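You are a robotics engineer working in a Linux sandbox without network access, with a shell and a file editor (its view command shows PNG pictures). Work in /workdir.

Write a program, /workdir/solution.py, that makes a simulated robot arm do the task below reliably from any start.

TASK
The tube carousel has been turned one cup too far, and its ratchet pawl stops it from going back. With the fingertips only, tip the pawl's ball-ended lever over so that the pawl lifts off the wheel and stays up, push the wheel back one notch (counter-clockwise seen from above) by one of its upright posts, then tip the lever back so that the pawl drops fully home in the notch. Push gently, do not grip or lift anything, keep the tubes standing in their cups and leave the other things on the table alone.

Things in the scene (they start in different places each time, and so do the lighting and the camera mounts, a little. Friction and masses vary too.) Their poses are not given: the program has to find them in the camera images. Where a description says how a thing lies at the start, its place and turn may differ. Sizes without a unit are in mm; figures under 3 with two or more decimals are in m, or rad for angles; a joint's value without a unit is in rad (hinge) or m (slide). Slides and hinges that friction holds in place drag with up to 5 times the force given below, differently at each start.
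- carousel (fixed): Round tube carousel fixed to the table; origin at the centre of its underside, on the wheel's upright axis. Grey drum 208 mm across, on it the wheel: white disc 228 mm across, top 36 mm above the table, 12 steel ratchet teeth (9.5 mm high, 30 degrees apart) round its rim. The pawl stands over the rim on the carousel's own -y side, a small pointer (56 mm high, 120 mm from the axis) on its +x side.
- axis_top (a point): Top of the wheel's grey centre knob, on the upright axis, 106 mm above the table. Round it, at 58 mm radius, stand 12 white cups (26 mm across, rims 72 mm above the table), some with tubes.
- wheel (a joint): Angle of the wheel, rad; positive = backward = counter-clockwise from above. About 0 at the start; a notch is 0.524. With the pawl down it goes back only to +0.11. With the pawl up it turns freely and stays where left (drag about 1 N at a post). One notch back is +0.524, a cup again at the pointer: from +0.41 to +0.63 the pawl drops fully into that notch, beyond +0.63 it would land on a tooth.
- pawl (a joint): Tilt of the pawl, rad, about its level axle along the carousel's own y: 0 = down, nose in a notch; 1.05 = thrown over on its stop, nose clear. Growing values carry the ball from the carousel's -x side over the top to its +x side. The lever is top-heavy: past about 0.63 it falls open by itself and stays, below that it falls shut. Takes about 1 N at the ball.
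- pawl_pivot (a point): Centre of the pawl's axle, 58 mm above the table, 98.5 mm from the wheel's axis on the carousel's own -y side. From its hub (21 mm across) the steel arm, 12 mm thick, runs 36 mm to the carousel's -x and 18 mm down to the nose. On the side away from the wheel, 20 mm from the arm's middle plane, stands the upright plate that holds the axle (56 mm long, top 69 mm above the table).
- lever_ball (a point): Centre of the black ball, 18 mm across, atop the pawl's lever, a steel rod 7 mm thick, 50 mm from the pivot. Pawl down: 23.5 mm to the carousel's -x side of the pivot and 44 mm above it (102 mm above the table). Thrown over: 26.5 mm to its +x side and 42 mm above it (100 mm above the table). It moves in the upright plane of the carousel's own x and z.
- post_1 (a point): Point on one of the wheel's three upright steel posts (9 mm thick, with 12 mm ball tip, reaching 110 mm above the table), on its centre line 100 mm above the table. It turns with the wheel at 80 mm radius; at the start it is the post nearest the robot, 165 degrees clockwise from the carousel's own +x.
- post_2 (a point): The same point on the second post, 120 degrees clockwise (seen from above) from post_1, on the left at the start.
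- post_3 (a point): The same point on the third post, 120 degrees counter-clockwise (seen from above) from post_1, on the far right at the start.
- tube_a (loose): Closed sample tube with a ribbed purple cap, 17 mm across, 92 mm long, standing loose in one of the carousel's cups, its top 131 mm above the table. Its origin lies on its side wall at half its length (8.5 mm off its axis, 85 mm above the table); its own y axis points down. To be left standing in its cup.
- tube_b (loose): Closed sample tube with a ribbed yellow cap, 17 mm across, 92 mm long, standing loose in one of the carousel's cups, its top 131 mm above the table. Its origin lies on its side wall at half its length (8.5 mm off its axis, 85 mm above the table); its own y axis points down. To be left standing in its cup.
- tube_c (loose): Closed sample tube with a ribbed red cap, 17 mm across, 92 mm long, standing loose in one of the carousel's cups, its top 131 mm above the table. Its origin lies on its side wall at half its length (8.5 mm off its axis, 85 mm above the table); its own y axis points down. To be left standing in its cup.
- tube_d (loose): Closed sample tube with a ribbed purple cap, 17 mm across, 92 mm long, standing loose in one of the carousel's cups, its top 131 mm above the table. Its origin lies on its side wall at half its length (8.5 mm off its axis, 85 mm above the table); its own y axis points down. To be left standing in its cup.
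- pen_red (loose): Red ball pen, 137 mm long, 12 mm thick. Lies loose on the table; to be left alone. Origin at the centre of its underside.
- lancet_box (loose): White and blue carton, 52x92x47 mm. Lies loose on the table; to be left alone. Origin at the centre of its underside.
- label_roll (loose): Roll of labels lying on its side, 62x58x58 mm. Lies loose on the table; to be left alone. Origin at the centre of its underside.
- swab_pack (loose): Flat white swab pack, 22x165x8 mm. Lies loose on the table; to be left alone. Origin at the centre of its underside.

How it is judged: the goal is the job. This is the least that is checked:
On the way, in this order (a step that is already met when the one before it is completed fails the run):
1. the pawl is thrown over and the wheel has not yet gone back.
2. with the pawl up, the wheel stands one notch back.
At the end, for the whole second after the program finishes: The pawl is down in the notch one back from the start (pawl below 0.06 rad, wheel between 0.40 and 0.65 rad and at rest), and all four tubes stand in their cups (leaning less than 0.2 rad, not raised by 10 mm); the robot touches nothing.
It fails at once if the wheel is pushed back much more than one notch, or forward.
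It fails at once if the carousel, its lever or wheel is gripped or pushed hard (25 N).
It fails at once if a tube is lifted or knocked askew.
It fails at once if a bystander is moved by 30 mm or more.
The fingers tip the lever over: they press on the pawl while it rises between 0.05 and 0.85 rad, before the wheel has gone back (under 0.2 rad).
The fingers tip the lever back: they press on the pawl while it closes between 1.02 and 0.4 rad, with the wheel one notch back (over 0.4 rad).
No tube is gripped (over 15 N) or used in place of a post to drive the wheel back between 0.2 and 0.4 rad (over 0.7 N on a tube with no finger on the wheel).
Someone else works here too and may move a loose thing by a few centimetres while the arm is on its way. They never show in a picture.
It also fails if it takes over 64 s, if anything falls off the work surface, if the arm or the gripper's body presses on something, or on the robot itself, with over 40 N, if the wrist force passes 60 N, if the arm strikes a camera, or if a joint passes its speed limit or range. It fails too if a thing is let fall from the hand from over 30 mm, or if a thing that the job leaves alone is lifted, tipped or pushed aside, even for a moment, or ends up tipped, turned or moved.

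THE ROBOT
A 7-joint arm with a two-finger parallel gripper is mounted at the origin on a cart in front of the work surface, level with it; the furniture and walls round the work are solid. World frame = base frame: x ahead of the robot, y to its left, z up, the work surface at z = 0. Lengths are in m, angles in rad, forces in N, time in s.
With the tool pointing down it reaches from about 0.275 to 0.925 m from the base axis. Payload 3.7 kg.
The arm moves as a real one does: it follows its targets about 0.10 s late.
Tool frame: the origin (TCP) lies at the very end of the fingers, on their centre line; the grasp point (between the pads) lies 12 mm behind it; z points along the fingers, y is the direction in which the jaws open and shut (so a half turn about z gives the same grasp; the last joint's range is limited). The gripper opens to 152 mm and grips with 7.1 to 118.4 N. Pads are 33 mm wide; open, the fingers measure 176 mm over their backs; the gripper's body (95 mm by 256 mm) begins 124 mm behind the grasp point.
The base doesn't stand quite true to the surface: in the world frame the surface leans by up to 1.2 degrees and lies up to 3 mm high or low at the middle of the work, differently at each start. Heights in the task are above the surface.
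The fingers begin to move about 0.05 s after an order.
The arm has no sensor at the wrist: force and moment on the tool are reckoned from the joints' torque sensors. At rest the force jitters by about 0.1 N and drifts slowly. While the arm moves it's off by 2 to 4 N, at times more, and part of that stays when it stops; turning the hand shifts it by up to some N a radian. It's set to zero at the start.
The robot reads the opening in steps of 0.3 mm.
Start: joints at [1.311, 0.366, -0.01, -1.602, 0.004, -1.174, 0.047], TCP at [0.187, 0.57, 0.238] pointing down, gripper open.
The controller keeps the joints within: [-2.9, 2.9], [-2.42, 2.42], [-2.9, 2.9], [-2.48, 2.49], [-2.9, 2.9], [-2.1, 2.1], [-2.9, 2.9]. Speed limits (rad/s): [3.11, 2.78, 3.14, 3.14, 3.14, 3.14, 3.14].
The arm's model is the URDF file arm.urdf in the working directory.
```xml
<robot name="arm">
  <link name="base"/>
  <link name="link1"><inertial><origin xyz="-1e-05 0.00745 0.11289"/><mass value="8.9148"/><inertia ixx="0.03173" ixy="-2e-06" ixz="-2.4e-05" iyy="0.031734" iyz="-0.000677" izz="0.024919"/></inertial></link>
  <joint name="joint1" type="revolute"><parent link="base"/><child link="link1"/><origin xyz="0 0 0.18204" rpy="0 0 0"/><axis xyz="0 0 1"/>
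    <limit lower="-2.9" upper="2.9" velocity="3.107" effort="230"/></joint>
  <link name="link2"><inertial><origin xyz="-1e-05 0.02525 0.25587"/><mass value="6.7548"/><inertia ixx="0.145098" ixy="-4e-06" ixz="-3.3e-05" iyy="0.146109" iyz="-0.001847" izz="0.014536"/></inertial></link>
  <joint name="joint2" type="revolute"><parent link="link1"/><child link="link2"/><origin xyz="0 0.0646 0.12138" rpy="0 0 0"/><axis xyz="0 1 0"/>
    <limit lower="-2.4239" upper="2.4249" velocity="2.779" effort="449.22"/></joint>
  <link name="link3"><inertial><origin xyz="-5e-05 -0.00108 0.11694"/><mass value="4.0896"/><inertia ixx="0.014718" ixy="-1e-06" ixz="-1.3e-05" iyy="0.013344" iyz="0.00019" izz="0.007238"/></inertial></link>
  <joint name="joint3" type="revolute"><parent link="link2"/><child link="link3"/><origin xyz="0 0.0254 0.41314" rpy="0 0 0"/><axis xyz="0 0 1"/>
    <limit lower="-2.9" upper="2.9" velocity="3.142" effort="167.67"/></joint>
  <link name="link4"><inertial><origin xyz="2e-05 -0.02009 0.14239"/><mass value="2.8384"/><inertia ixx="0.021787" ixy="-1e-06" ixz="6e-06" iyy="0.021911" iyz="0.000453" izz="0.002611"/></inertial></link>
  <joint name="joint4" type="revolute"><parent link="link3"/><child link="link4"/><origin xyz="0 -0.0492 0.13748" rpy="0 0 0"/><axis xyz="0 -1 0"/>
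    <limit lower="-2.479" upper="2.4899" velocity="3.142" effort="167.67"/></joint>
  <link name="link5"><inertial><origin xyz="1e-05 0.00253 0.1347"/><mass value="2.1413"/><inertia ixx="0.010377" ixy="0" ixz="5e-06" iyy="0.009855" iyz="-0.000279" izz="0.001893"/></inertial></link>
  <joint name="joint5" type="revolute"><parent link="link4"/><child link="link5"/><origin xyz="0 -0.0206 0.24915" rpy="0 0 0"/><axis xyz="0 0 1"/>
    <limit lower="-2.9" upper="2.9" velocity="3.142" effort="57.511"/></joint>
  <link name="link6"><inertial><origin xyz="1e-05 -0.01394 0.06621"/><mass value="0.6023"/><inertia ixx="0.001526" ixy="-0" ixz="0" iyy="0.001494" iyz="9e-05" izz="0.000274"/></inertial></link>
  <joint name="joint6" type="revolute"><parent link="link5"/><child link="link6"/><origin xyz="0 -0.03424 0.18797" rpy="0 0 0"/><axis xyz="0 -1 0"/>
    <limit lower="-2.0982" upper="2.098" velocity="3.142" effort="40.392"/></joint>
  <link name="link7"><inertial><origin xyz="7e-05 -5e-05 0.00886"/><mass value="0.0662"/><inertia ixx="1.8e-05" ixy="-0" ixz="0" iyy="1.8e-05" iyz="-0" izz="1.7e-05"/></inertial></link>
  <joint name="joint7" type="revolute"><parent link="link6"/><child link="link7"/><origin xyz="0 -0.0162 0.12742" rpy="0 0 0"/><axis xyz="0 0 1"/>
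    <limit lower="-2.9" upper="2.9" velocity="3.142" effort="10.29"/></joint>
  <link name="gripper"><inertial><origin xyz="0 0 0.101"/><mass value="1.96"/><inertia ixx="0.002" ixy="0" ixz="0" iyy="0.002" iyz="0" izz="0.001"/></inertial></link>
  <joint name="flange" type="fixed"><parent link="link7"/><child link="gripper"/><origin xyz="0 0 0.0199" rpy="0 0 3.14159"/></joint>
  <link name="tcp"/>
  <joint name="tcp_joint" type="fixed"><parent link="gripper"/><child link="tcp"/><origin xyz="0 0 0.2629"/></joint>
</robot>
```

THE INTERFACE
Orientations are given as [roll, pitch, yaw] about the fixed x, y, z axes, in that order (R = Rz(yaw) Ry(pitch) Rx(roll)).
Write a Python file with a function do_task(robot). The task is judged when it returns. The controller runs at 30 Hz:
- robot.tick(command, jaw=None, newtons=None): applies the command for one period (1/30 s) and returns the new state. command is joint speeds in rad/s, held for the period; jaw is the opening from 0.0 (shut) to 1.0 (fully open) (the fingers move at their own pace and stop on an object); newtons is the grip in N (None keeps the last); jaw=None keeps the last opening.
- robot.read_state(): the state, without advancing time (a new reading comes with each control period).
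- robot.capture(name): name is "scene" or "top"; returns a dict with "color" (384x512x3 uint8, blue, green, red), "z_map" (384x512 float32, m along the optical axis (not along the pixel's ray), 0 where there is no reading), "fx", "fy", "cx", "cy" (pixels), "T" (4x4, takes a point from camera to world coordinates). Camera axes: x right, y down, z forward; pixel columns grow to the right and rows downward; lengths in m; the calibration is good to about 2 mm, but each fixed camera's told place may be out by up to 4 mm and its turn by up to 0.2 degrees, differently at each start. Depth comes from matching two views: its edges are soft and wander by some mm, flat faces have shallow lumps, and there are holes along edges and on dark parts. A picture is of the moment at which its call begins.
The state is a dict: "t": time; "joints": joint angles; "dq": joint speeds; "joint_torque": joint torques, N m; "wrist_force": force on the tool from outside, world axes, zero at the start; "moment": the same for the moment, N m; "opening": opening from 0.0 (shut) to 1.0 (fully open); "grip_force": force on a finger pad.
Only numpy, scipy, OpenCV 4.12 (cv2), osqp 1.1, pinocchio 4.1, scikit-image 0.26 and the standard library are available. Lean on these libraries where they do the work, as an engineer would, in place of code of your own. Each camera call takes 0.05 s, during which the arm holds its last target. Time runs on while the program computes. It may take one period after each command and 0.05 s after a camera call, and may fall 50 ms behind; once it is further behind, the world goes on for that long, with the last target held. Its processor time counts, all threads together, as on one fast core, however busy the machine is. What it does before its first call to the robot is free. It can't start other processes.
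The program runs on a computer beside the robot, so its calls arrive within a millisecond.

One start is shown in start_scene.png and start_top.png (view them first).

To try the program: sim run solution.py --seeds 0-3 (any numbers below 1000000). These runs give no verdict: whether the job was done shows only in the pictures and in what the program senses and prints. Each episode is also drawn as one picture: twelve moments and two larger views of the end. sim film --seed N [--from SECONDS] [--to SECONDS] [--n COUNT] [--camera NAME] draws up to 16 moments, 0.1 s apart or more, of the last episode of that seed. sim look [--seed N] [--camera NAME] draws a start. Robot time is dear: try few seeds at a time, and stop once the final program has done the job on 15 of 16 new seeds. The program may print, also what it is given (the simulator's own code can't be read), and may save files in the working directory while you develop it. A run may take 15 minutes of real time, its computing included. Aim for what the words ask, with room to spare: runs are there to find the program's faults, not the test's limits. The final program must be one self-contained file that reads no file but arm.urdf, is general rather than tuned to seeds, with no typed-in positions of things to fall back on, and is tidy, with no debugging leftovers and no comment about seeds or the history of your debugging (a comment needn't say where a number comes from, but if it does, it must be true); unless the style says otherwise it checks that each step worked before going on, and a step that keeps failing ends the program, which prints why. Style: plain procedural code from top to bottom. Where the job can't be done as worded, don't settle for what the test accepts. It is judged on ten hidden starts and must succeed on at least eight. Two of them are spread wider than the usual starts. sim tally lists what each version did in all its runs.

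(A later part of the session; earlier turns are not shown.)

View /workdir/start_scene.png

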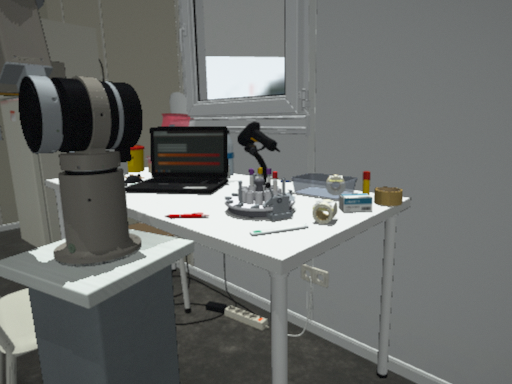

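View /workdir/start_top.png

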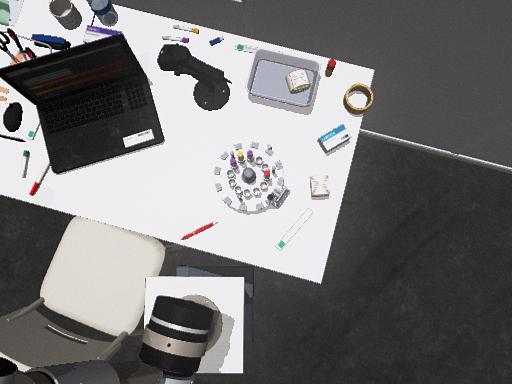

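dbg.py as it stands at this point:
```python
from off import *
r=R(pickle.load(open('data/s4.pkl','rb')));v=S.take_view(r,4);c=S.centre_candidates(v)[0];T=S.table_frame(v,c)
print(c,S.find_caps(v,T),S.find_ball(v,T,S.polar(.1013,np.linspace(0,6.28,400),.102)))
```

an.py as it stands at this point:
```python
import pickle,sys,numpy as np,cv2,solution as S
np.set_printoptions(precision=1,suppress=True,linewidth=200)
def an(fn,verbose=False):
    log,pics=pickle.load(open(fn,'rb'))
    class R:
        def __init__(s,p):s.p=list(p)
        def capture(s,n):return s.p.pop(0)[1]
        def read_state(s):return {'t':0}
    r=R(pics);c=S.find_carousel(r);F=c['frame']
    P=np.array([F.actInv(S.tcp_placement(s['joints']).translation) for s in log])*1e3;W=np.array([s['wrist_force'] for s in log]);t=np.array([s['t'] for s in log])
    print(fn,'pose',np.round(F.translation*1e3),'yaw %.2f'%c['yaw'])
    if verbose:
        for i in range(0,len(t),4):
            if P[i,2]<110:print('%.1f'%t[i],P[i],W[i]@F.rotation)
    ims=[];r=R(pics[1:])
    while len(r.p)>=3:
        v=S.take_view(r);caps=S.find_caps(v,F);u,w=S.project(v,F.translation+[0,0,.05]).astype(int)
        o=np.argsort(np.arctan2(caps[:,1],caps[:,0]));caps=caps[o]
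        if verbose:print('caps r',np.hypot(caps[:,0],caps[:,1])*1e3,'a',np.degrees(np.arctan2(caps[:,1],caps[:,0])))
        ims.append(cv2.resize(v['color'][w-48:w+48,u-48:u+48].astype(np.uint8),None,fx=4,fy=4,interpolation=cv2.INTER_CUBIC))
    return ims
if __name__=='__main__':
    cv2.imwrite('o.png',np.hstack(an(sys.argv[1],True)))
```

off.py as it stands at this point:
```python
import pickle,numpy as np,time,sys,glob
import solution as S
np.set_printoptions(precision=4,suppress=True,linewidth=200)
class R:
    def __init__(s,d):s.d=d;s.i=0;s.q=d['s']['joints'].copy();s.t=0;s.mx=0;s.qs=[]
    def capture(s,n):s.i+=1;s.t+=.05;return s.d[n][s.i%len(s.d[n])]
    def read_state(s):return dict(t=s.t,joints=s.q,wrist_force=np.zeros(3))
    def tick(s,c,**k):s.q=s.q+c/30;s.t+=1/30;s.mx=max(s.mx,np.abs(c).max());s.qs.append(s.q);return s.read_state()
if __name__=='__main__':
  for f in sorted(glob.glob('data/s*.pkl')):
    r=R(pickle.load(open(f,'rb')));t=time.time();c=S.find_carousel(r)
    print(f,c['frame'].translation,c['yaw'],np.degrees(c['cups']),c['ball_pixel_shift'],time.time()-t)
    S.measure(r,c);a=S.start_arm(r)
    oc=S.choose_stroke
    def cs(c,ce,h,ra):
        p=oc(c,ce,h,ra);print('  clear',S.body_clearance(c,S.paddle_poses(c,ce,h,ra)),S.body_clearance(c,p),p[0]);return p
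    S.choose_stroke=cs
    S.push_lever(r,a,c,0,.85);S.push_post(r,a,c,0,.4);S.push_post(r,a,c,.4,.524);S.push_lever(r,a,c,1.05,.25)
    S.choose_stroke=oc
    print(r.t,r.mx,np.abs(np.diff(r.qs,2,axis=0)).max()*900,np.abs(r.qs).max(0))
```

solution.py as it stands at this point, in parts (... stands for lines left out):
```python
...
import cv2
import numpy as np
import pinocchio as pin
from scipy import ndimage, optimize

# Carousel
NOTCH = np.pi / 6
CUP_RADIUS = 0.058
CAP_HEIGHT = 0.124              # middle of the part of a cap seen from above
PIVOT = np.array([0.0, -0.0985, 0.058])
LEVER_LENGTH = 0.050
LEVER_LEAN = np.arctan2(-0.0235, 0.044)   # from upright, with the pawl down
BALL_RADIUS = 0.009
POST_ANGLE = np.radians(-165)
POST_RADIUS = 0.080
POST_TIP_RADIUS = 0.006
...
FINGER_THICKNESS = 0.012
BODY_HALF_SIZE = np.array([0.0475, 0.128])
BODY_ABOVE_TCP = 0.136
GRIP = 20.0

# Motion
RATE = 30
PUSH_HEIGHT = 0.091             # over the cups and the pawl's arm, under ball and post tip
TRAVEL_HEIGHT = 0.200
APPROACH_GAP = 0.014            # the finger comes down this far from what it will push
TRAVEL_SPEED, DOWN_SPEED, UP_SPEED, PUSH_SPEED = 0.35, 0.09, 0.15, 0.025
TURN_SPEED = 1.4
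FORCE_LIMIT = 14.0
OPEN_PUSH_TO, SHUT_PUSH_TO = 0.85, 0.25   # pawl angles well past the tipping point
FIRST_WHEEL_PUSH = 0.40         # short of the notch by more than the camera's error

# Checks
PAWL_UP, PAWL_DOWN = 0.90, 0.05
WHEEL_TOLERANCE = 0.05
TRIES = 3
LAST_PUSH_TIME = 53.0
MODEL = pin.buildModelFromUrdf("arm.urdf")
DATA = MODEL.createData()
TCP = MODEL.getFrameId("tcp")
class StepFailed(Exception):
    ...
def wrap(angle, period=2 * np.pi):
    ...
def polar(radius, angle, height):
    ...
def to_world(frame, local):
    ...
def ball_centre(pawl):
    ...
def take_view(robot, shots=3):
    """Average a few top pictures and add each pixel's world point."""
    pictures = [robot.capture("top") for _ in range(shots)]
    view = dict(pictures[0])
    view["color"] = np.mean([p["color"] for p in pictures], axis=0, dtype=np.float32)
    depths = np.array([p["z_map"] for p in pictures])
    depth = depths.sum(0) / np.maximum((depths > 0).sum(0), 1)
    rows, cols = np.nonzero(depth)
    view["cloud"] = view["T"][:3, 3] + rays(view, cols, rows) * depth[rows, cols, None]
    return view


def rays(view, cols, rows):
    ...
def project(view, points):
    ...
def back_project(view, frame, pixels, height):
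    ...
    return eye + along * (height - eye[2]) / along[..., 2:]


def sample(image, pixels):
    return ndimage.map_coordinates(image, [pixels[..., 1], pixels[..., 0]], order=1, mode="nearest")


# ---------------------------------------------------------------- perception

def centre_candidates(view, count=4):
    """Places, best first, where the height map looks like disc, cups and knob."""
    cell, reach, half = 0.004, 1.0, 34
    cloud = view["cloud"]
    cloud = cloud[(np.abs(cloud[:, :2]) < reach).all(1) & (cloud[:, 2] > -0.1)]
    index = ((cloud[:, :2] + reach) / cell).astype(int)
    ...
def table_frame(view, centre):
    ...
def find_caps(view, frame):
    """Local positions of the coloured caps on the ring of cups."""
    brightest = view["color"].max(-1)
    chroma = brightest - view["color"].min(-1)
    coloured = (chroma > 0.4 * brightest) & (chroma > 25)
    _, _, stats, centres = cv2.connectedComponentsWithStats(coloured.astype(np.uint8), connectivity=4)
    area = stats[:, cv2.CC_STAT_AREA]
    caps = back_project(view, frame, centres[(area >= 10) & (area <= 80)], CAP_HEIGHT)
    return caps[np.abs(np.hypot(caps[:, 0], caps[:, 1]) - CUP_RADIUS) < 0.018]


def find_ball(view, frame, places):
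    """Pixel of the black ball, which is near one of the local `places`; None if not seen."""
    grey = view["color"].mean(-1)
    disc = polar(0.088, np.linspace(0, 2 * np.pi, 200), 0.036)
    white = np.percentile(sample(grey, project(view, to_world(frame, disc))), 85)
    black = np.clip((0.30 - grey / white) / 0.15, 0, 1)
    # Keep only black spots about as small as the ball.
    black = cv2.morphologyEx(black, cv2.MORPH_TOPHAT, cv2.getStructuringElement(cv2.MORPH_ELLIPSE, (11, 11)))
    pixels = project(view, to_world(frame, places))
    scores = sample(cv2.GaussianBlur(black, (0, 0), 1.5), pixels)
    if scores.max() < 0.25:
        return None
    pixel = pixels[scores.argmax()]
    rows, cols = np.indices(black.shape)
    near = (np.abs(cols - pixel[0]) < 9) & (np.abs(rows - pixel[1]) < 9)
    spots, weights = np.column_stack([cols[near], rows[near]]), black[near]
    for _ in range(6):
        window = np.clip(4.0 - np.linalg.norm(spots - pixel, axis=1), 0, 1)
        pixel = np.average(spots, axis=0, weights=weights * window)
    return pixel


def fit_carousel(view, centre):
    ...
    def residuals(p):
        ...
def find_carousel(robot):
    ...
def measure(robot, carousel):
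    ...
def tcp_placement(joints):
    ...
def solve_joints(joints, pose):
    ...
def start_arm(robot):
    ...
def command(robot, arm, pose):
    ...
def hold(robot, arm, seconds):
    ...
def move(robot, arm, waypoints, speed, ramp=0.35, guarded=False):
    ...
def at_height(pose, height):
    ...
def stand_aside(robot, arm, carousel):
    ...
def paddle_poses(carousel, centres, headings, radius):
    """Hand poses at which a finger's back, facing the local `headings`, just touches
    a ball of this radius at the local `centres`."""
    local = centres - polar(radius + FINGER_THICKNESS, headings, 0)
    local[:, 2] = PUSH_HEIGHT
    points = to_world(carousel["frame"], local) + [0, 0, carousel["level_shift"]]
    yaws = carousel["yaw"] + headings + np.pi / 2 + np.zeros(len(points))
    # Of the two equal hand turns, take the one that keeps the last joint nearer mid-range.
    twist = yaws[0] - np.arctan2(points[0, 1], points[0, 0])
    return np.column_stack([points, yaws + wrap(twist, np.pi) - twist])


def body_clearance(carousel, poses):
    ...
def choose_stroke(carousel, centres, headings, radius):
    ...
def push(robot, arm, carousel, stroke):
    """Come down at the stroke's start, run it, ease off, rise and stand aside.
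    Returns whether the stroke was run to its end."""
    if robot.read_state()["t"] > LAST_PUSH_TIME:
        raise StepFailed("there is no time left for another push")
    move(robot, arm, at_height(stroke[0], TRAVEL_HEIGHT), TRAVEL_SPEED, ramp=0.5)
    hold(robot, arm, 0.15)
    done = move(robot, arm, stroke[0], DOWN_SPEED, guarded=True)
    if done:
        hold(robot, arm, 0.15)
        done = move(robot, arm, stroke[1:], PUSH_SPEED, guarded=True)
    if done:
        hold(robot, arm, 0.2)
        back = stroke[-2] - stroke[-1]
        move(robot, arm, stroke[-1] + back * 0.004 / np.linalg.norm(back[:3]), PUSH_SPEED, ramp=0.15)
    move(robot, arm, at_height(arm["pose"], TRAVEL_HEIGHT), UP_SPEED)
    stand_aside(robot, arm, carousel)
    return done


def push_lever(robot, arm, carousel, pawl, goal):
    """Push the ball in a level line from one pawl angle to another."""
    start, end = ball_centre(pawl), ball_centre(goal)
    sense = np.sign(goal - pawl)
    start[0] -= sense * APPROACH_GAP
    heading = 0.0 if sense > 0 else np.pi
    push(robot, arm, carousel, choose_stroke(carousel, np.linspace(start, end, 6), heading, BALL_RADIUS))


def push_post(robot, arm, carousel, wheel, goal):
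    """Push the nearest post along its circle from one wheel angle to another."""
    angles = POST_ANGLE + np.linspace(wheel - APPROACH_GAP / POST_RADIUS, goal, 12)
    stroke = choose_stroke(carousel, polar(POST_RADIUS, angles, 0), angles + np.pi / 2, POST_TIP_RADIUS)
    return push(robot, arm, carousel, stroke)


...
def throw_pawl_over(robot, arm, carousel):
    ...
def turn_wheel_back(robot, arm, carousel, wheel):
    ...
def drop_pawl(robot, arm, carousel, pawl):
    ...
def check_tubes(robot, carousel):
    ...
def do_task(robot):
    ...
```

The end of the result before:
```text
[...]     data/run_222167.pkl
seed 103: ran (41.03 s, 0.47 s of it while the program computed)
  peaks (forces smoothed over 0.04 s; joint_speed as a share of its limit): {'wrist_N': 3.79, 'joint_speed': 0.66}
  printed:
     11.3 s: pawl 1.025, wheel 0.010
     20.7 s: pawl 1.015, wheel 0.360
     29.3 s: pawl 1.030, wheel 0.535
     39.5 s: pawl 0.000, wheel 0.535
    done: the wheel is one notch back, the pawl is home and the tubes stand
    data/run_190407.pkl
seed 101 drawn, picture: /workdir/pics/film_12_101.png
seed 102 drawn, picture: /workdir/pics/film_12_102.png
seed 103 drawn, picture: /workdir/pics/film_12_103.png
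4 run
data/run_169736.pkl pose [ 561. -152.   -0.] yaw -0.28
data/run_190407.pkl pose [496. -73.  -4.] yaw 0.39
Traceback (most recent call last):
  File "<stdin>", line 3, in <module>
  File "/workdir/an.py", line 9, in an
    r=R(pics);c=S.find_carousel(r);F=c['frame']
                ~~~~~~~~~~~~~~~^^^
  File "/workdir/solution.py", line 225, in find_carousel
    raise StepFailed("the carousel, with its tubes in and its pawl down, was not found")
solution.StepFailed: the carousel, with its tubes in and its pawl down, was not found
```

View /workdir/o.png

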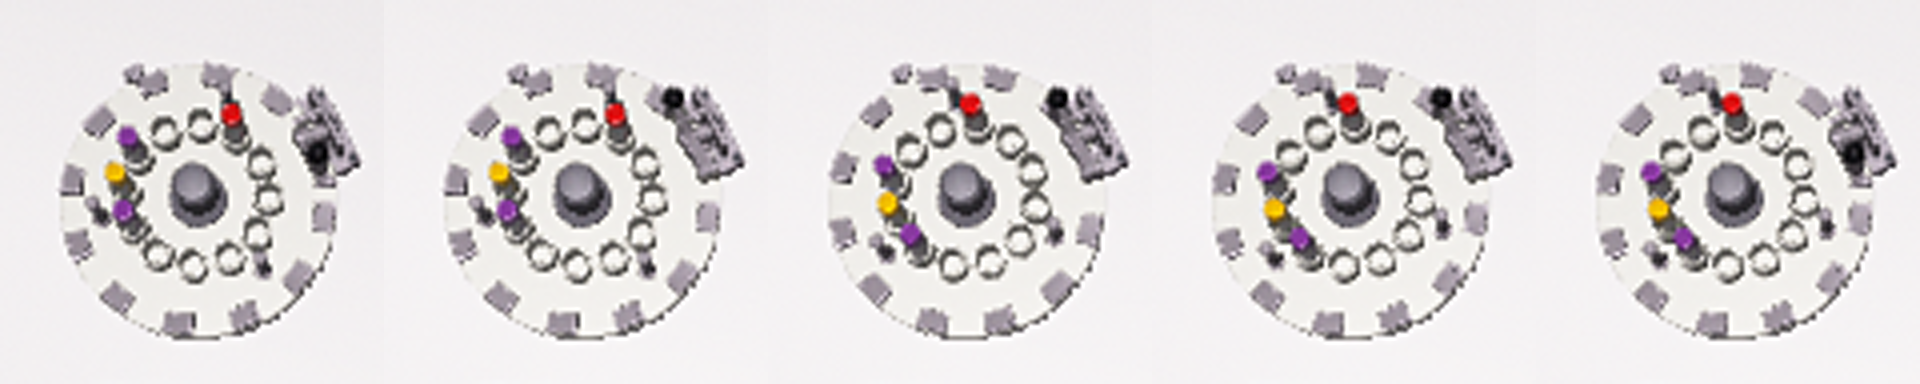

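```bash
cd /workdir; cat > dbg.py <<'E'
from off import *
import cv2
log,pics=pickle.load(open('data/run_202941.pkl','rb'))
d={'top':[p[1] for p in pics],'s':{'joints':np.zeros(7)}}
r=R(d);v=S.take_view(r,4)
for c in S.centre_candidates(v):
    T=S.table_frame(v,c)
    print(c,S.find_caps(v,T),S.find_ball(v,T,S.polar(.1013,np.linspace(0,6.28,400),.102)))
cv2.imwrite('o1.png',cv2.resize(v['color'][60:260,130:380].astype(np.uint8),None,fx=5,fy=5,interpolation=0))
E
python3 dbg.py; python3 an.py data/run_222167.pkl
```

View /workdir/o1.png

```text
[ 0.542 -0.11 ] [[ 0.0448  0.0269  0.124 ]
 [ 0.0242  0.0495  0.124 ]
 [ 0.0214 -0.05    0.124 ]
 [-0.0048  0.0591  0.124 ]] None
[ 0.534 -0.066] [[ 0.0527 -0.0171  0.124 ]] None
[ 0.55  -0.154] [] None
[0.626 0.35 ] [] None
data/run_222167.pkl pose [ 467. -211.    4.] yaw -0.65
4.8 [-57.8 -98.8 101.9] [ 0.   1.2 -0.1]
4.9 [-58.2 -99.1  91.9] [0.3 0.8 0.1]
5.0 [-58.2 -99.1  88.9] [0.1 1.4 0.2]
5.2 [-58.  -99.1  88.9] [ 0.3  1.5 -0. ]
5.3 [-58.  -99.1  88.9] [ 0.1  1.6 -0.1]
5.4 [-58.  -99.1  88.9] [ 0.2  1.6 -0.1]
5.6 [-57.8 -98.9  88.2] [-1.3  1.8  0.4]
5.7 [-51.5 -98.8  88.5] [1.5 1.7 0.9]
5.8 [-47.5 -98.7  88.9] [-1.2  1.6  0.4]
6.0 [-44.8 -98.7  89.1] [-4.5 -0.1  4.5]
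6.1 [-41.3 -98.6  89.2] [-2.5  1.5  0.4]
6.2 [-37.2 -98.5  89.4] [-1.   1.3  1. ]
6.4 [-33.9 -98.5  89.4] [-0.4  0.4  1.1]
6.5 [-30.6 -98.5  89.4] [-0.3  1.6  0.9]
6.6 [-27.3 -98.5  89.4] [-0.5  0.3  0.4]
6.8 [-24.1 -98.5  89.4] [-1.1 -0.5 -0. ]
6.9 [-20.8 -98.6  89.4] [-0.5  0.2 -0.6]
7.0 [-17.5 -98.6  89.5] [-1.1  0.6 -0.6]
7.2 [-14.2 -98.6  89.5] [-1.1  1.7  1.1]
7.3 [-11.  -98.6  89.5] [0.1 2.6 1.6]
7.4 [ -7.8 -98.2  89.4] [-0.1  1.8 -0.3]
7.6 [ -4.6 -98.3  89.4] [ 0.2 -0.1  1. ]
7.7 [ -2.9 -98.3  89.3] [ 0.4  0.6 -0.1]
7.8 [ -2.8 -98.3  89.3] [0.3 0.3 0.3]
8.0 [ -2.8 -98.3  89.3] [0.3 0.3 0.2]
8.1 [ -2.8 -98.3  89.3] [0.4 0.4 0.2]
8.2 [ -2.8 -98.3  89.3] [0.3 0.4 0.2]
8.4 [ -4.9 -98.5  88.4] [1.9 1.7 0.9]
8.5 [ -5.7 -98.6  89.3] [ 2.8  0.3 -0.6]
8.6 [-12.6 -99.   99.3] [-1.2  0.  -2. ]
14.5 [-80.3  10.6  98.9] [0.3 2.1 0.2]
14.6 [-81.1  10.8  90.4] [ 1.1  1.1 -1.4]
14.8 [-80.8  10.9  88.9] [1.1 1.3 0.3]
14.9 [-80.8  11.   88.9] [1.1 0.9 0.2]
15.0 [-80.8  11.   88.8] [ 0.9  0.9 -0.1]
15.2 [-80.7   9.6  88.7] [-0.1  1.2  0.3]
15.3 [-81.8   6.1  87.8] [-0.5  1.2 -0.2]
15.4 [-82.3   2.6  87.1] [0.9 2.4 0.7]
15.6 [-82.6  -0.8  86.6] [1.2 0.7 1. ]
15.7 [-82.7  -4.2  86.1] [-0.3  1.  -0.3]
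15.8 [-82.7  -7.5  85.8] [ 1.8  1.2 -0.9]
15.9 [-82.5 -10.3  85.7] [-2.2  7.2 -0.8]
16.1 [-82.3 -13.5  85.9] [-0.5  6.2 -3.6]
16.2 [-81.8 -16.7  85.8] [-1.6  6.1 -3. ]
16.4 [-81.3 -20.   85.8] [-2.5  4.4 -2.4]
16.5 [-80.6 -23.2  85.9] [-2.5  5.3 -2.2]
16.6 [-79.8 -26.4  85.9] [-0.5  6.1 -4.2]
16.8 [-78.9 -29.6  85.9] [-0.1  5.8 -5.1]
16.9 [-78.  -32.6  86. ] [ 2.6  5.4 -2.1]
17.0 [-77.5 -34.9  86. ] [ 1.8  6.5 -1.3]
17.1 [-77.4 -35.4  86. ] [ 1.4  6.3 -0.4]
17.3 [-77.4 -35.4  86. ] [ 0.8  6.5 -0.5]
17.4 [-77.4 -35.4  86. ] [ 1.   6.4 -0.5]
17.6 [-77.4 -35.4  86. ] [-0.2  6.7 -0. ]
17.7 [-77.4 -35.4  86. ] [1.4 6.9 0.2]
17.8 [-77.4 -35.4  86.1] [ 1.2  6.3 -2.5]
17.9 [-81.  -36.3  92.9] [ 0.8 -1.9 -2.5]
23.3 [-78.2 -21.7 101.8] [ 0.2  1.5 -0.1]
23.4 [-78.8 -21.6  91.9] [ 0.2  0.5 -0.8]
23.5 [-78.9 -21.4  88.9] [0.6 0.4 0.1]
23.7 [-78.7 -21.3  88.8] [0.4 0.5 0.1]
23.8 [-78.7 -21.3  88.8] [0.8 0.6 0.3]
23.9 [-78.5 -22.1  88.8] [0.1 0.9 0.3]
24.1 [-77.9 -25.1  88.9] [0.7 1.9 0.2]
24.2 [-77.2 -28.4  88.9] [-0.6  1.8 -0.3]
24.3 [-76.6 -31.7  89. ] [-0.9  2.6  0.8]
24.5 [-76.  -34.7  89. ] [-0.5  6.5  1.7]
24.6 [-75.5 -37.4  89. ] [0.5 6.5 0.6]
24.7 [-75.2 -40.6  88.4] [0.5 6.3 1.4]
24.9 [-74.4 -43.6  87.8] [-2.1  4.5  3.5]
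25.0 [-72.7 -46.5  87.7] [-5.1  4.5  4.2]
25.1 [-71.2 -48.5  87.6] [-7.7  1.7  2.6]
25.3 [-70.7 -49.   87.5] [-7.2  2.4  2.6]
25.4 [-70.7 -49.   87.6] [-7.7  2.   2.3]
25.5 [-70.7 -49.   87.6] [-7.7  2.   2.4]
25.7 [-70.6 -48.9  87.6] [-3.8  4.7  1.2]
25.8 [-70.6 -48.6  87.6] [-0.7  1.9 -0.4]
25.9 [-69.2 -47.3  88.5] [ 0.5  0.  -1.4]
26.1 [-69.9 -46.1  95.2] [-0.4  1.2 -3.2]
31.9 [ 61.9 -98.6  98.8] [0.7 0.7 0.3]
32.0 [ 61.5 -98.7  90.4] [ 0.4  1.6 -1.1]
32.1 [ 61.7 -98.7  88.9] [-0.3  0.3 -0.5]
32.3 [ 61.8 -98.7  88.9] [-0.5  0.1 -0.5]
32.4 [ 61.8 -98.7  88.9] [-0.6  0.1 -0.7]
32.5 [ 59.9 -98.9  87.7] [-1.3 -0.6 -0.5]
32.7 [ 55.7 -99.2  85.6] [ 0.6  0.8 -1. ]
32.8 [ 52.8 -99.5  86.9] [ 0.4  1.1 -0.4]
32.9 [ 50.2 -99.7  88.6] [-0.6  2.   0.2]
33.1 [ 47.2 -99.9  89.3] [-0.3  0.5 -1.1]
33.2 [  44.9 -100.1   89.7] [3.3 1.5 2.1]
33.3 [  43.7 -100.1   90.5] [7.1 1.5 7.5]
33.5 [  40.5 -100.3   90.8] [1.5 0.4 2.2]
33.6 [  33.7 -100.3   89.4] [ 0.6 -0.   0. ]
33.7 [ 29.4 -99.8  89.2] [ 0.6 -0.9 -1.6]
33.9 [ 26.7 -99.3  89.3] [ 0.4  1.5 -0.4]
34.0 [ 23.6 -99.   89.4] [ 1.  -0.3  0.5]
34.1 [ 20.4 -98.9  89.5] [ 1.1 -0.5  0.5]
34.3 [ 17.1 -98.9  89.5] [ 0.3  0.1 -0.9]
34.4 [ 13.9 -98.9  89.5] [0.8 1.4 0.1]
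34.5 [ 10.9 -98.9  89.5] [ 0.4  2.2 -0.5]
34.7 [  9.7 -98.9  89.6] [0.7 1.9 0.7]
34.8 [  9.7 -98.9  89.6] [0.5 1.8 0.3]
34.9 [  9.7 -98.9  89.6] [0.4 1.9 0.3]
35.1 [  9.8 -98.9  89.6] [0.3 2.  0.2]
35.2 [  9.8 -98.9  89.6] [-0.9  1.8 -0.3]
35.3 [ 12.8 -98.6  90.9] [ 1.2 -0.4  0.2]
35.5 [ 13.  -98.5  92.9] [-0.9  0.4 -0. ]
35.6 [ 11.1 -98.5 103.4] [ 0.   1.7 -1.6]
caps r [57.6 58.1 58.2 58.1] a [-59.7  30.4  59.8  90.4]
caps r [57.8 58.6 58.2 58.1] a [-60.   30.2  59.8  90.4]
caps r [57.4 58.9 58.5 58.3] a [-40.3  49.2  79.  109.1]
caps r [57.2 59.  58.6 58.4] a [-29.8  59.7  89.6 119.8]
caps r [57.1 58.5 58.6 58.4] a [-30.1  59.6  89.6 119.8]
caps r [57.1 59.  58.6 58.4] a [-30.1  59.7  89.6 119.8]
```

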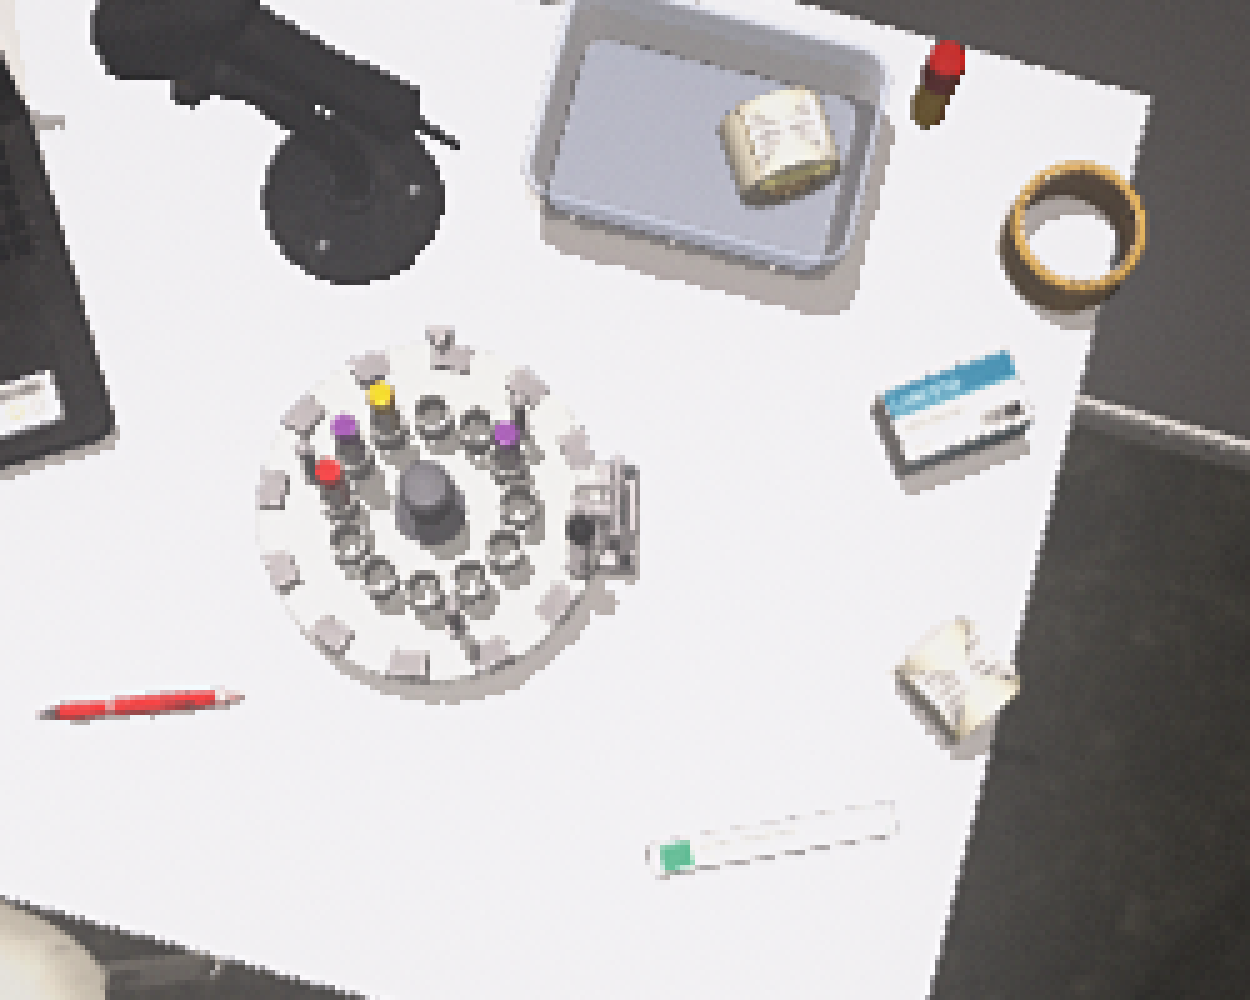

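```bash
cd /workdir; python3 - <<'E'
s=open('solution.py').read()
def rep(a,b):
    global s
    assert s.count(a)==1,a
    s=s.replace(a,b)
rep('''    """Average a few top pictures and add each pixel's world point."""''','''    """Average a few top pictures, stretch their colours to 0..1 and add a point cloud."""''')
rep('''    view["color"] = np.mean([p["color"] for p in pictures], axis=0, dtype=np.float32)
''','''    color = np.mean([p["color"] for p in pictures], axis=0, dtype=np.float32)
    darkest, lightest = np.percentile(color[::3, ::3], [1, 95], axis=(0, 1))
    view["color"] = np.clip((color - darkest) / (lightest - darkest), 0, 1).astype(np.float32)
''')
rep("(chroma > 25)","(chroma > 0.12)")
rep('''    disc = polar(0.088, np.linspace(0, 2 * np.pi, 200), 0.036)
    white = np.percentile(sample(grey, project(view, to_world(frame, disc))), 85)
    black = np.clip((0.30 - grey / white) / 0.15, 0, 1)
''','''    pixels = project(view, to_world(frame, places))
    darkest = sample(cv2.blur(grey, (3, 3)), pixels).min()
    black = np.clip((min(darkest, 0.2) + 0.22 - grey) / 0.14, 0, 1)
''')
rep('''(11, 11)))
    pixels = project(view, to_world(frame, places))
''','''(11, 11)))
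''')
rep('''PUSH_HEIGHT = 0.091             # over the cups and the pawl's arm, under ball and post tip
''','''POST_PUSH_HEIGHT = 0.091        # of the fingertips: over the cups, under the post's tip
# Fingertip height against the ball's distance past the pivot. The ball rises at first, and a
# finger that did not rise with it could jam the lever by friction.
LEVER_PUSH_PATH = ([-0.040, -0.013, 0.020], [0.077, 0.095, 0.097])
''')
rep('''    """Hand poses at which a finger's back, facing the local `headings`, just touches
    a ball of this radius at the local `centres`."""
    local = centres - polar(radius + FINGER_THICKNESS, headings, 0)
    local[:, 2] = PUSH_HEIGHT
''','''    """Hand poses at which a finger's back, facing the local `headings`, just touches a round
    thing of this radius. `centres` holds the thing's local x, y and the fingertips' height."""
    local = centres - polar(radius + FINGER_THICKNESS, headings, 0)
''')
rep('''    """Push the ball in a level line from one pawl angle to another."""
    start, end = ball_centre(pawl), ball_centre(goal)
    sense = np.sign(goal - pawl)
    start[0] -= sense * APPROACH_GAP
    heading = 0.0 if sense > 0 else np.pi
    push(robot, arm, carousel, choose_stroke(carousel, np.linspace(start, end, 6), heading, BALL_RADIUS))
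''','''    """Push the ball from one pawl angle to another."""
    sense = np.sign(goal - pawl)
    centres = np.linspace(ball_centre(pawl) - [sense * APPROACH_GAP, 0, 0], ball_centre(goal), 12)
    centres[:, 2] = np.interp(sense * centres[:, 0], *LEVER_PUSH_PATH)
    heading = 0.0 if sense > 0 else np.pi
    push(robot, arm, carousel, choose_stroke(carousel, centres, heading, BALL_RADIUS))
''')
rep('''    stroke = choose_stroke(carousel, polar(POST_RADIUS, angles, 0), angles + np.pi / 2, POST_TIP_RADIUS)
    return push(robot, arm, carousel, stroke)
''','''    centres = polar(POST_RADIUS, angles, POST_PUSH_HEIGHT)
    return push(robot, arm, carousel, choose_stroke(carousel, centres, angles + np.pi / 2, POST_TIP_RADIUS))
''')
rep('''PUSH_SPEED, ramp=0.15)
''','''PUSH_SPEED, ramp=0.15)
        hold(robot, arm, 0.1)
''')
rep("FORCE_LIMIT = 14.0","FORCE_LIMIT = 15.0")
open('solution.py','w').write(s)
E
cat > rob.py <<'E'
# replay saved pictures under changed exposure, gamma, tint, haze, blur and noise
from off import *
import cv2,io,contextlib
sets=[]
for f in sorted(glob.glob('data/s*.pkl')):sets.append((f,pickle.load(open(f,'rb'))['top']))
for f in sorted(glob.glob('data/run_*.pkl')):sets.append((f,[p[1] for p in pickle.load(open(f,'rb'))[1]]))
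rng=np.random.default_rng(0)
class Q:
    def __init__(s,p):s.p=list(p)
    def capture(s,n):
        return s.p.pop(0) if len(s.p)>1 else s.p[0]
    def read_state(s):return {'t':0}
def run(p):
    r=Q(p);c=S.find_carousel(r);o=[*c['frame'].translation[:2]*10,c['yaw'],len(c['cups'])]
    with contextlib.redirect_stdout(io.StringIO()):
        while len(r.p)>=3:o+=S.measure(r,c)
    return np.array(o)
for f,p in sets:
    ref=run(p);worst=0;bad=0
    for k in range(12):
        g,ga,hz,t,b=rng.uniform(.4,1.4),rng.uniform(.6,1.5),rng.uniform(0,.25),rng.uniform(.85,1.15,3),rng.uniform(.01,.9)
        def al(c):
            x=np.clip(c['color']/255*g*t,0,1)**ga;x=cv2.GaussianBlur(hz+(1-hz)*x,(0,0),b)
            return dict(c,color=np.clip(x*255+rng.normal(0,3,x.shape),0,255).astype(np.uint8))
        try:worst=np.maximum(worst,np.abs(run([al(c) for c in p])-ref))
        except Exception as e:bad+=1;print('  fail',g,ga,hz,b,e)
    print(f,ref,'\n    worst',worst,bad)
E
python3 rob.py; python3 off.py | grep -v clear | tail -6
```

```text
  fail 1.238096968251041 0.6034997581401567 0.0015779955626270548 0.8355643656043931 the carousel, with its tubes in and its pawl down, was not found
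data/s0.pkl [ 5.3426 -1.4047 -0.4671  4.    ] 
    worst [0.0031 0.0034 0.0064 0.    ] 1
data/s1.pkl [ 5.4609 -1.4785  0.2449  4.    ] 
    worst [0.0032 0.0033 0.0027 0.    ] 0
data/s2.pkl [ 5.9383 -1.8982 -0.2988  4.    ] 
    worst [0.0126 0.0073 0.0098 0.    ] 0
data/s3.pkl [ 5.139  -1.0437  0.4549  4.    ] 
    worst [0.0053 0.0053 0.0062 0.    ] 0
data/s4.pkl [ 5.7591 -1.1849 -0.2889  4.    ] 
    worst [0.0036 0.0028 0.0024 0.    ] 0
data/s5.pkl [ 5.0895 -1.147  -0.0047  4.    ] 
    worst [0.0072 0.0029 0.0083 0.    ] 0
data/run_169736.pkl [ 5.6129 -1.5174 -0.2825  4.      1.035  -0.01    1.025   0.37    1.035   0.525   0.005   0.525   0.005   0.525 ] 
    worst [0.0043 0.0035 0.0056 0.     0.03   0.01   0.025  0.01   0.03   0.015  0.01   0.01   0.01   0.01  ] 0
data/run_190407.pkl [ 4.9573 -0.7278  0.3867  4.      1.03    0.01    1.015   0.36    1.03    0.535   0.      0.535   0.      0.535 ] 
    worst [0.0039 0.0045 0.0094 0.     0.02   0.015  0.015  0.015  0.01   0.005  0.005  0.005  0.005  0.01  ] 0
data/run_202941.pkl [ 5.3523 -1.1008 -0.0441  4.      0.      0.01    0.      0.01  ] 
    worst [0.0076 0.0059 0.0065 0.     0.005  0.015  0.005  0.015 ] 0
  fail 1.2901094536274231 0.8334435778535436 0.10439630871353148 0.1262184123184018 operands could not be broadcast together with shapes (12,) (14,) 
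  fail 0.4238394660372179 0.6722812941777493 0.05043283176162777 0.7793166529402161 the carousel, with its tubes in and its pawl down, was not found
  fail 1.1061673969922796 0.834049465775071 0.1591233907416435 0.8683735639405622 the carousel, with its tubes in and its pawl down, was not found
data/run_222167.pkl [ 4.6707 -2.1059 -0.64    4.      1.045  -0.005   1.005   0.33    1.045   0.51   -0.005   0.51   -0.005   0.51  ] 
    worst [0.0095 0.0045 0.0179 1.     0.02   0.01   0.03   0.02   0.025  0.015  0.005  0.015  0.01   0.015 ] 3
data/s4.pkl [ 0.5759 -0.1185  0.0019] -0.2888753329702718 [ 30.  60.  90. -60.] [0.0108 0.0057] 0.07975435256958008
  0.3 s: pawl 0.000, wheel -0.005
39.083333333333684 1.8871217554656017 7.147572041132522 [1.3109 0.594  0.01   2.097  0.0071 1.1717 1.6707]
data/s5.pkl [ 0.509  -0.1147 -0.0016] -0.004680741138991085 [ 30.  60. -60.  90.] [-0.1921 -0.0423] 0.08184409141540527
  0.3 s: pawl 0.000, wheel 0.000
39.21666666666701 2.169910737419334 7.993985659891711 [1.3109 0.541  0.01   2.1462 0.0069 1.1716 1.6707]
```

```bash
cd /workdir; cat > dbg.py <<'E'
from off import *
import cv2
rows=[]
for f in ['data/run_222167.pkl','data/run_202941.pkl','data/run_190407.pkl']:
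    log,pics=pickle.load(open(f,'rb'))
    r=R({'top':[p[1] for p in pics[:4]],'s':{'joints':np.zeros(7)}});v=S.take_view(r,4);c=S.centre_candidates(v)[0]
    u,w=S.project(v,np.r_[c,.05]).astype(int);col=v['color'];b=col.max(-1);ch=b-col.min(-1)
    f=lambda a:cv2.resize((np.clip(a[w-48:w+48,u-48:u+48],0,1)*255).astype(np.uint8),None,fx=4,fy=4,interpolation=0)
    g=lambda a:cv2.cvtColor(f(a),cv2.COLOR_GRAY2BGR)
    rows.append(np.hstack([f(pics[0][1]['color']/255),f(col),g(ch),g(((ch>.4*b)&(ch>.12))*1.)]))
    print(np.percentile(pics[0][1]['color'],[1,95],axis=(0,1)))
cv2.imwrite('o1.png',np.vstack(rows))
E
python3 dbg.py
```

View /workdir/o1.png

```text
[[ 10.  11.  11.]
 [236. 235. 237.]]
[[ 26.  26.  27.]
 [243. 241. 243.]]
[[  6.   6.   6.]
 [239. 240. 242.]]
```

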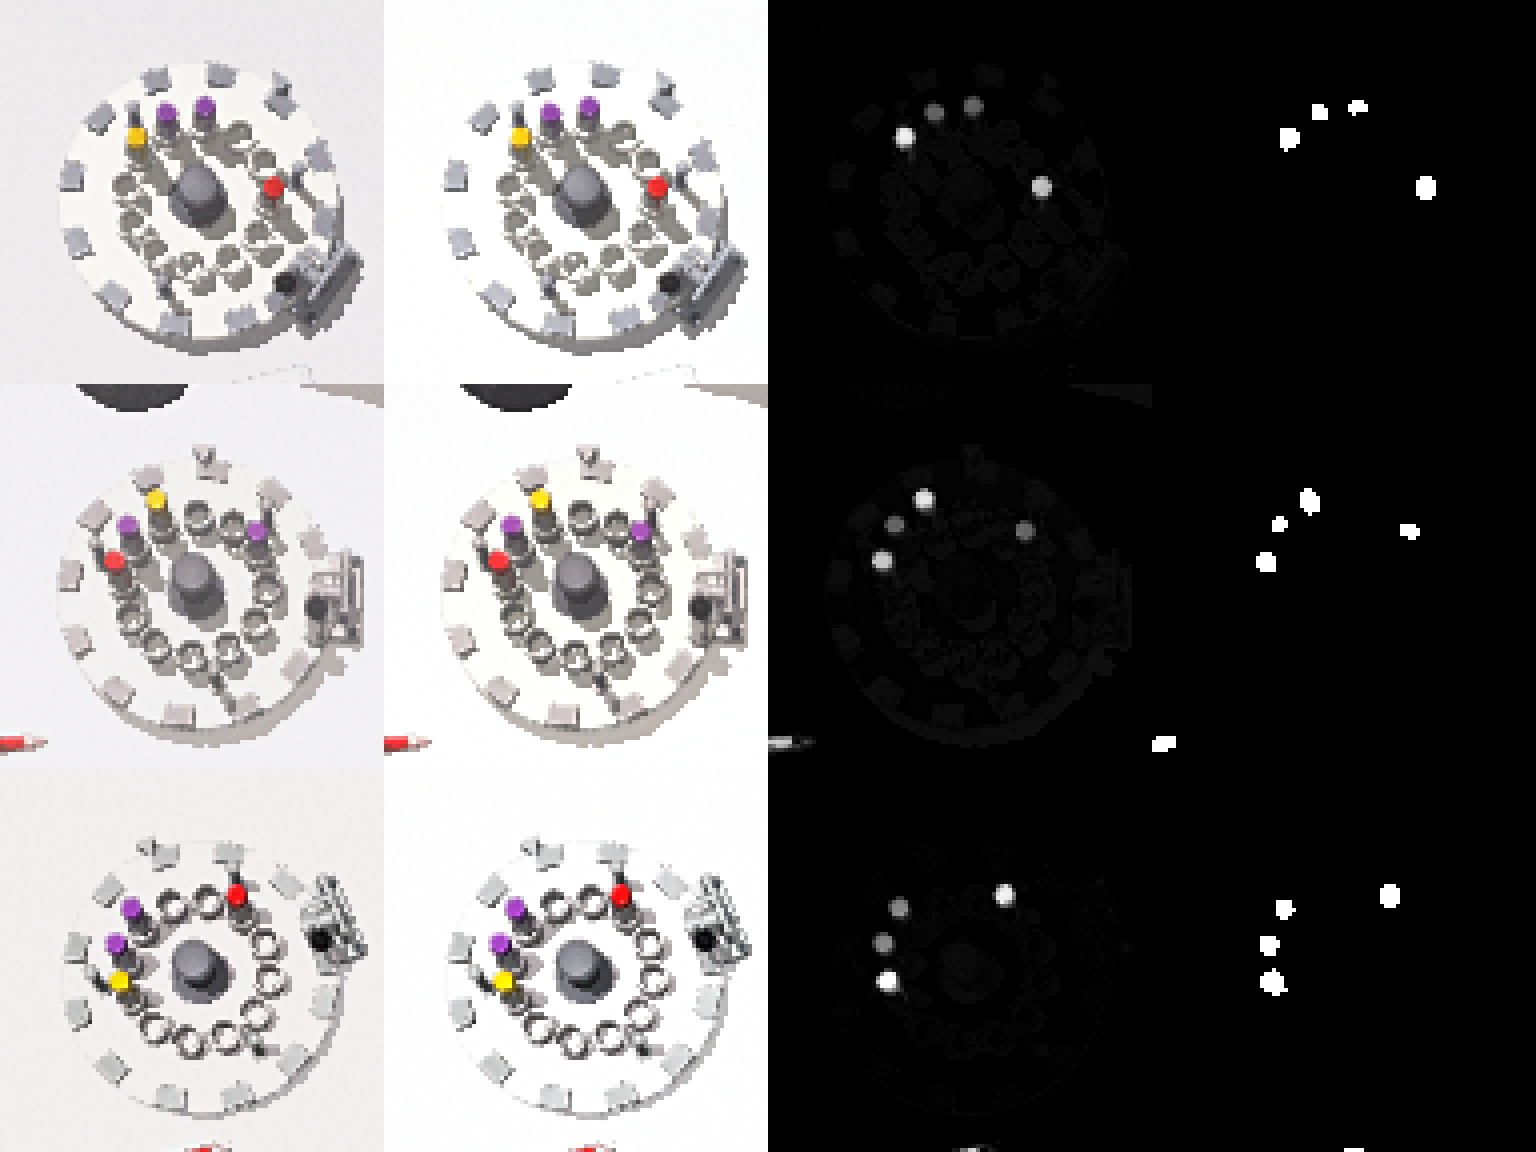

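```bash
cd /workdir; python3 - <<'E'
s=open('solution.py').read()
a=s.index('    brightest = view["color"].max(-1)');b=s.index('    return caps[np.abs(')
s=s[:a]+'''    chroma = small_spots(np.ptp(view["color"], axis=-1))
    labels, _ = ndimage.label(chroma > 0.18)
    area = np.bincount(labels.ravel())
    centres = ndimage.center_of_mass(chroma, labels, np.flatnonzero((area >= 10) & (area <= 100)))
    caps = back_project(view, frame, np.reshape(centres, (-1, 2))[:, ::-1], CAP_HEIGHT)
'''+s[b:]
a=s.index('    black = np.clip((min(');b=s.index('    scores = sample(')
s=s[:a]+'''    black = small_spots(np.clip((min(darkest, 0.2) + 0.22 - grey) / 0.14, 0, 1))
'''+s[b:]
s=s.replace('''# ---------------------------------------------------------------- perception
''','''def small_spots(image):
    """Keep only the bright spots that are about as small as a cap or the ball."""
    return cv2.morphologyEx(image, cv2.MORPH_TOPHAT, cv2.getStructuringElement(cv2.MORPH_ELLIPSE, (11, 11)))


# ---------------------------------------------------------------- perception
''').replace("CAP_HEIGHT = 0.124 ","CAP_HEIGHT = 0.127 ")
open('solution.py','w').write(s)
E
python3 rob.py; python3 off.py | grep pkl
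```

```text
data/s0.pkl [ 5.3459 -1.4034 -0.4687  4.    ] 
    worst [0.0033 0.0026 0.0057 0.    ] 0
data/s1.pkl [ 5.4654 -1.4777  0.2404  4.    ] 
    worst [0.0033 0.0034 0.0017 0.    ] 0
data/s2.pkl [ 5.939  -1.898  -0.2993  4.    ] 
    worst [0.0062 0.0031 0.0055 0.    ] 0
data/s3.pkl [ 5.1408 -1.0431  0.453   4.    ] 
    worst [0.0036 0.0024 0.0039 0.    ] 0
data/s4.pkl [ 5.7645 -1.1837 -0.2929  4.    ] 
    worst [0.0073 0.005  0.0037 0.    ] 0
  fail 1.123741065600896 1.2146852546292783 0.0719701336981203 0.3658971631808746 the carousel, with its tubes in and its pawl down, was not found
data/s5.pkl [ 5.0926 -1.1442 -0.007   4.    ] 
    worst [0.0042 0.0035 0.005  0.    ] 1
data/run_169736.pkl [ 5.619  -1.5186 -0.2883  4.      1.035   0.      1.025   0.38    1.035   0.535   0.005   0.535   0.005   0.535 ] 
    worst [0.0057 0.0019 0.0065 0.     0.03   0.01   0.025  0.01   0.03   0.01   0.01   0.01   0.01   0.01  ] 0
data/run_190407.pkl [ 4.9603 -0.7223  0.383   4.      1.03    0.01    1.015   0.36    1.03    0.54    0.      0.54    0.      0.54  ] 
    worst [0.0037 0.0027 0.0089 0.     0.02   0.01   0.015  0.01   0.01   0.01   0.005  0.01   0.005  0.01  ] 0
  fail 1.152476962060451 1.369564216919006 0.20609010774185293 0.20066751990750203 the carousel, with its tubes in and its pawl down, was not found
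  fail 1.1988925725685915 1.3717474280728243 0.05542110609719664 0.17328630482298876 the carousel, with its tubes in and its pawl down, was not found
data/run_202941.pkl [ 5.3516 -1.0979 -0.0427  4.      0.      0.005   0.      0.005 ] 
    worst [0.0032 0.0015 0.0022 0.     0.005  0.005  0.005  0.005 ] 2
  fail 1.2485149392350792 1.1328107768869788 0.16353572579616765 0.21152820108969217 operands could not be broadcast together with shapes (12,) (14,) 
data/run_222167.pkl [ 4.6699 -2.1028 -0.6371  4.      1.045  -0.01    1.005   0.325   1.045   0.505  -0.005   0.505  -0.005   0.505 ] 
    worst [0.0052 0.0041 0.0127 0.     0.02   0.015  0.04   0.01   0.025  0.01   0.005  0.01   0.01   0.01  ] 1
data/s0.pkl [ 0.5346 -0.1403  0.0015] -0.4687106438301929 [ 30.  60.  90. -60.] [0.2262 0.19  ] 0.1028130054473877
data/s1.pkl [ 0.5465 -0.1478 -0.0049] 0.2404063877680973 [-60.  30.  60.  90.] [-0.1143  0.0026] 0.09569859504699707
data/s2.pkl [ 0.5939 -0.1898  0.0039] -0.299321659506667 [ 30.  60.  90. -60.] [0.4168 0.2237] 0.09457898139953613
data/s3.pkl [ 0.5141 -0.1043  0.002 ] 0.45300510763537316 [-60.  30.  60.  90.] [-0.1623  0.0377] 0.0951387882232666
data/s4.pkl [ 0.5765 -0.1184  0.0019] -0.2929411482959612 [ 30.  60.  90. -60.] [0.1176 0.0624] 0.10576224327087402
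data/s5.pkl [ 0.5093 -0.1144 -0.0016] -0.006954249753279296 [ 30.  60. -60.  90.] [-0.086  -0.0191] 0.10173511505126953
```

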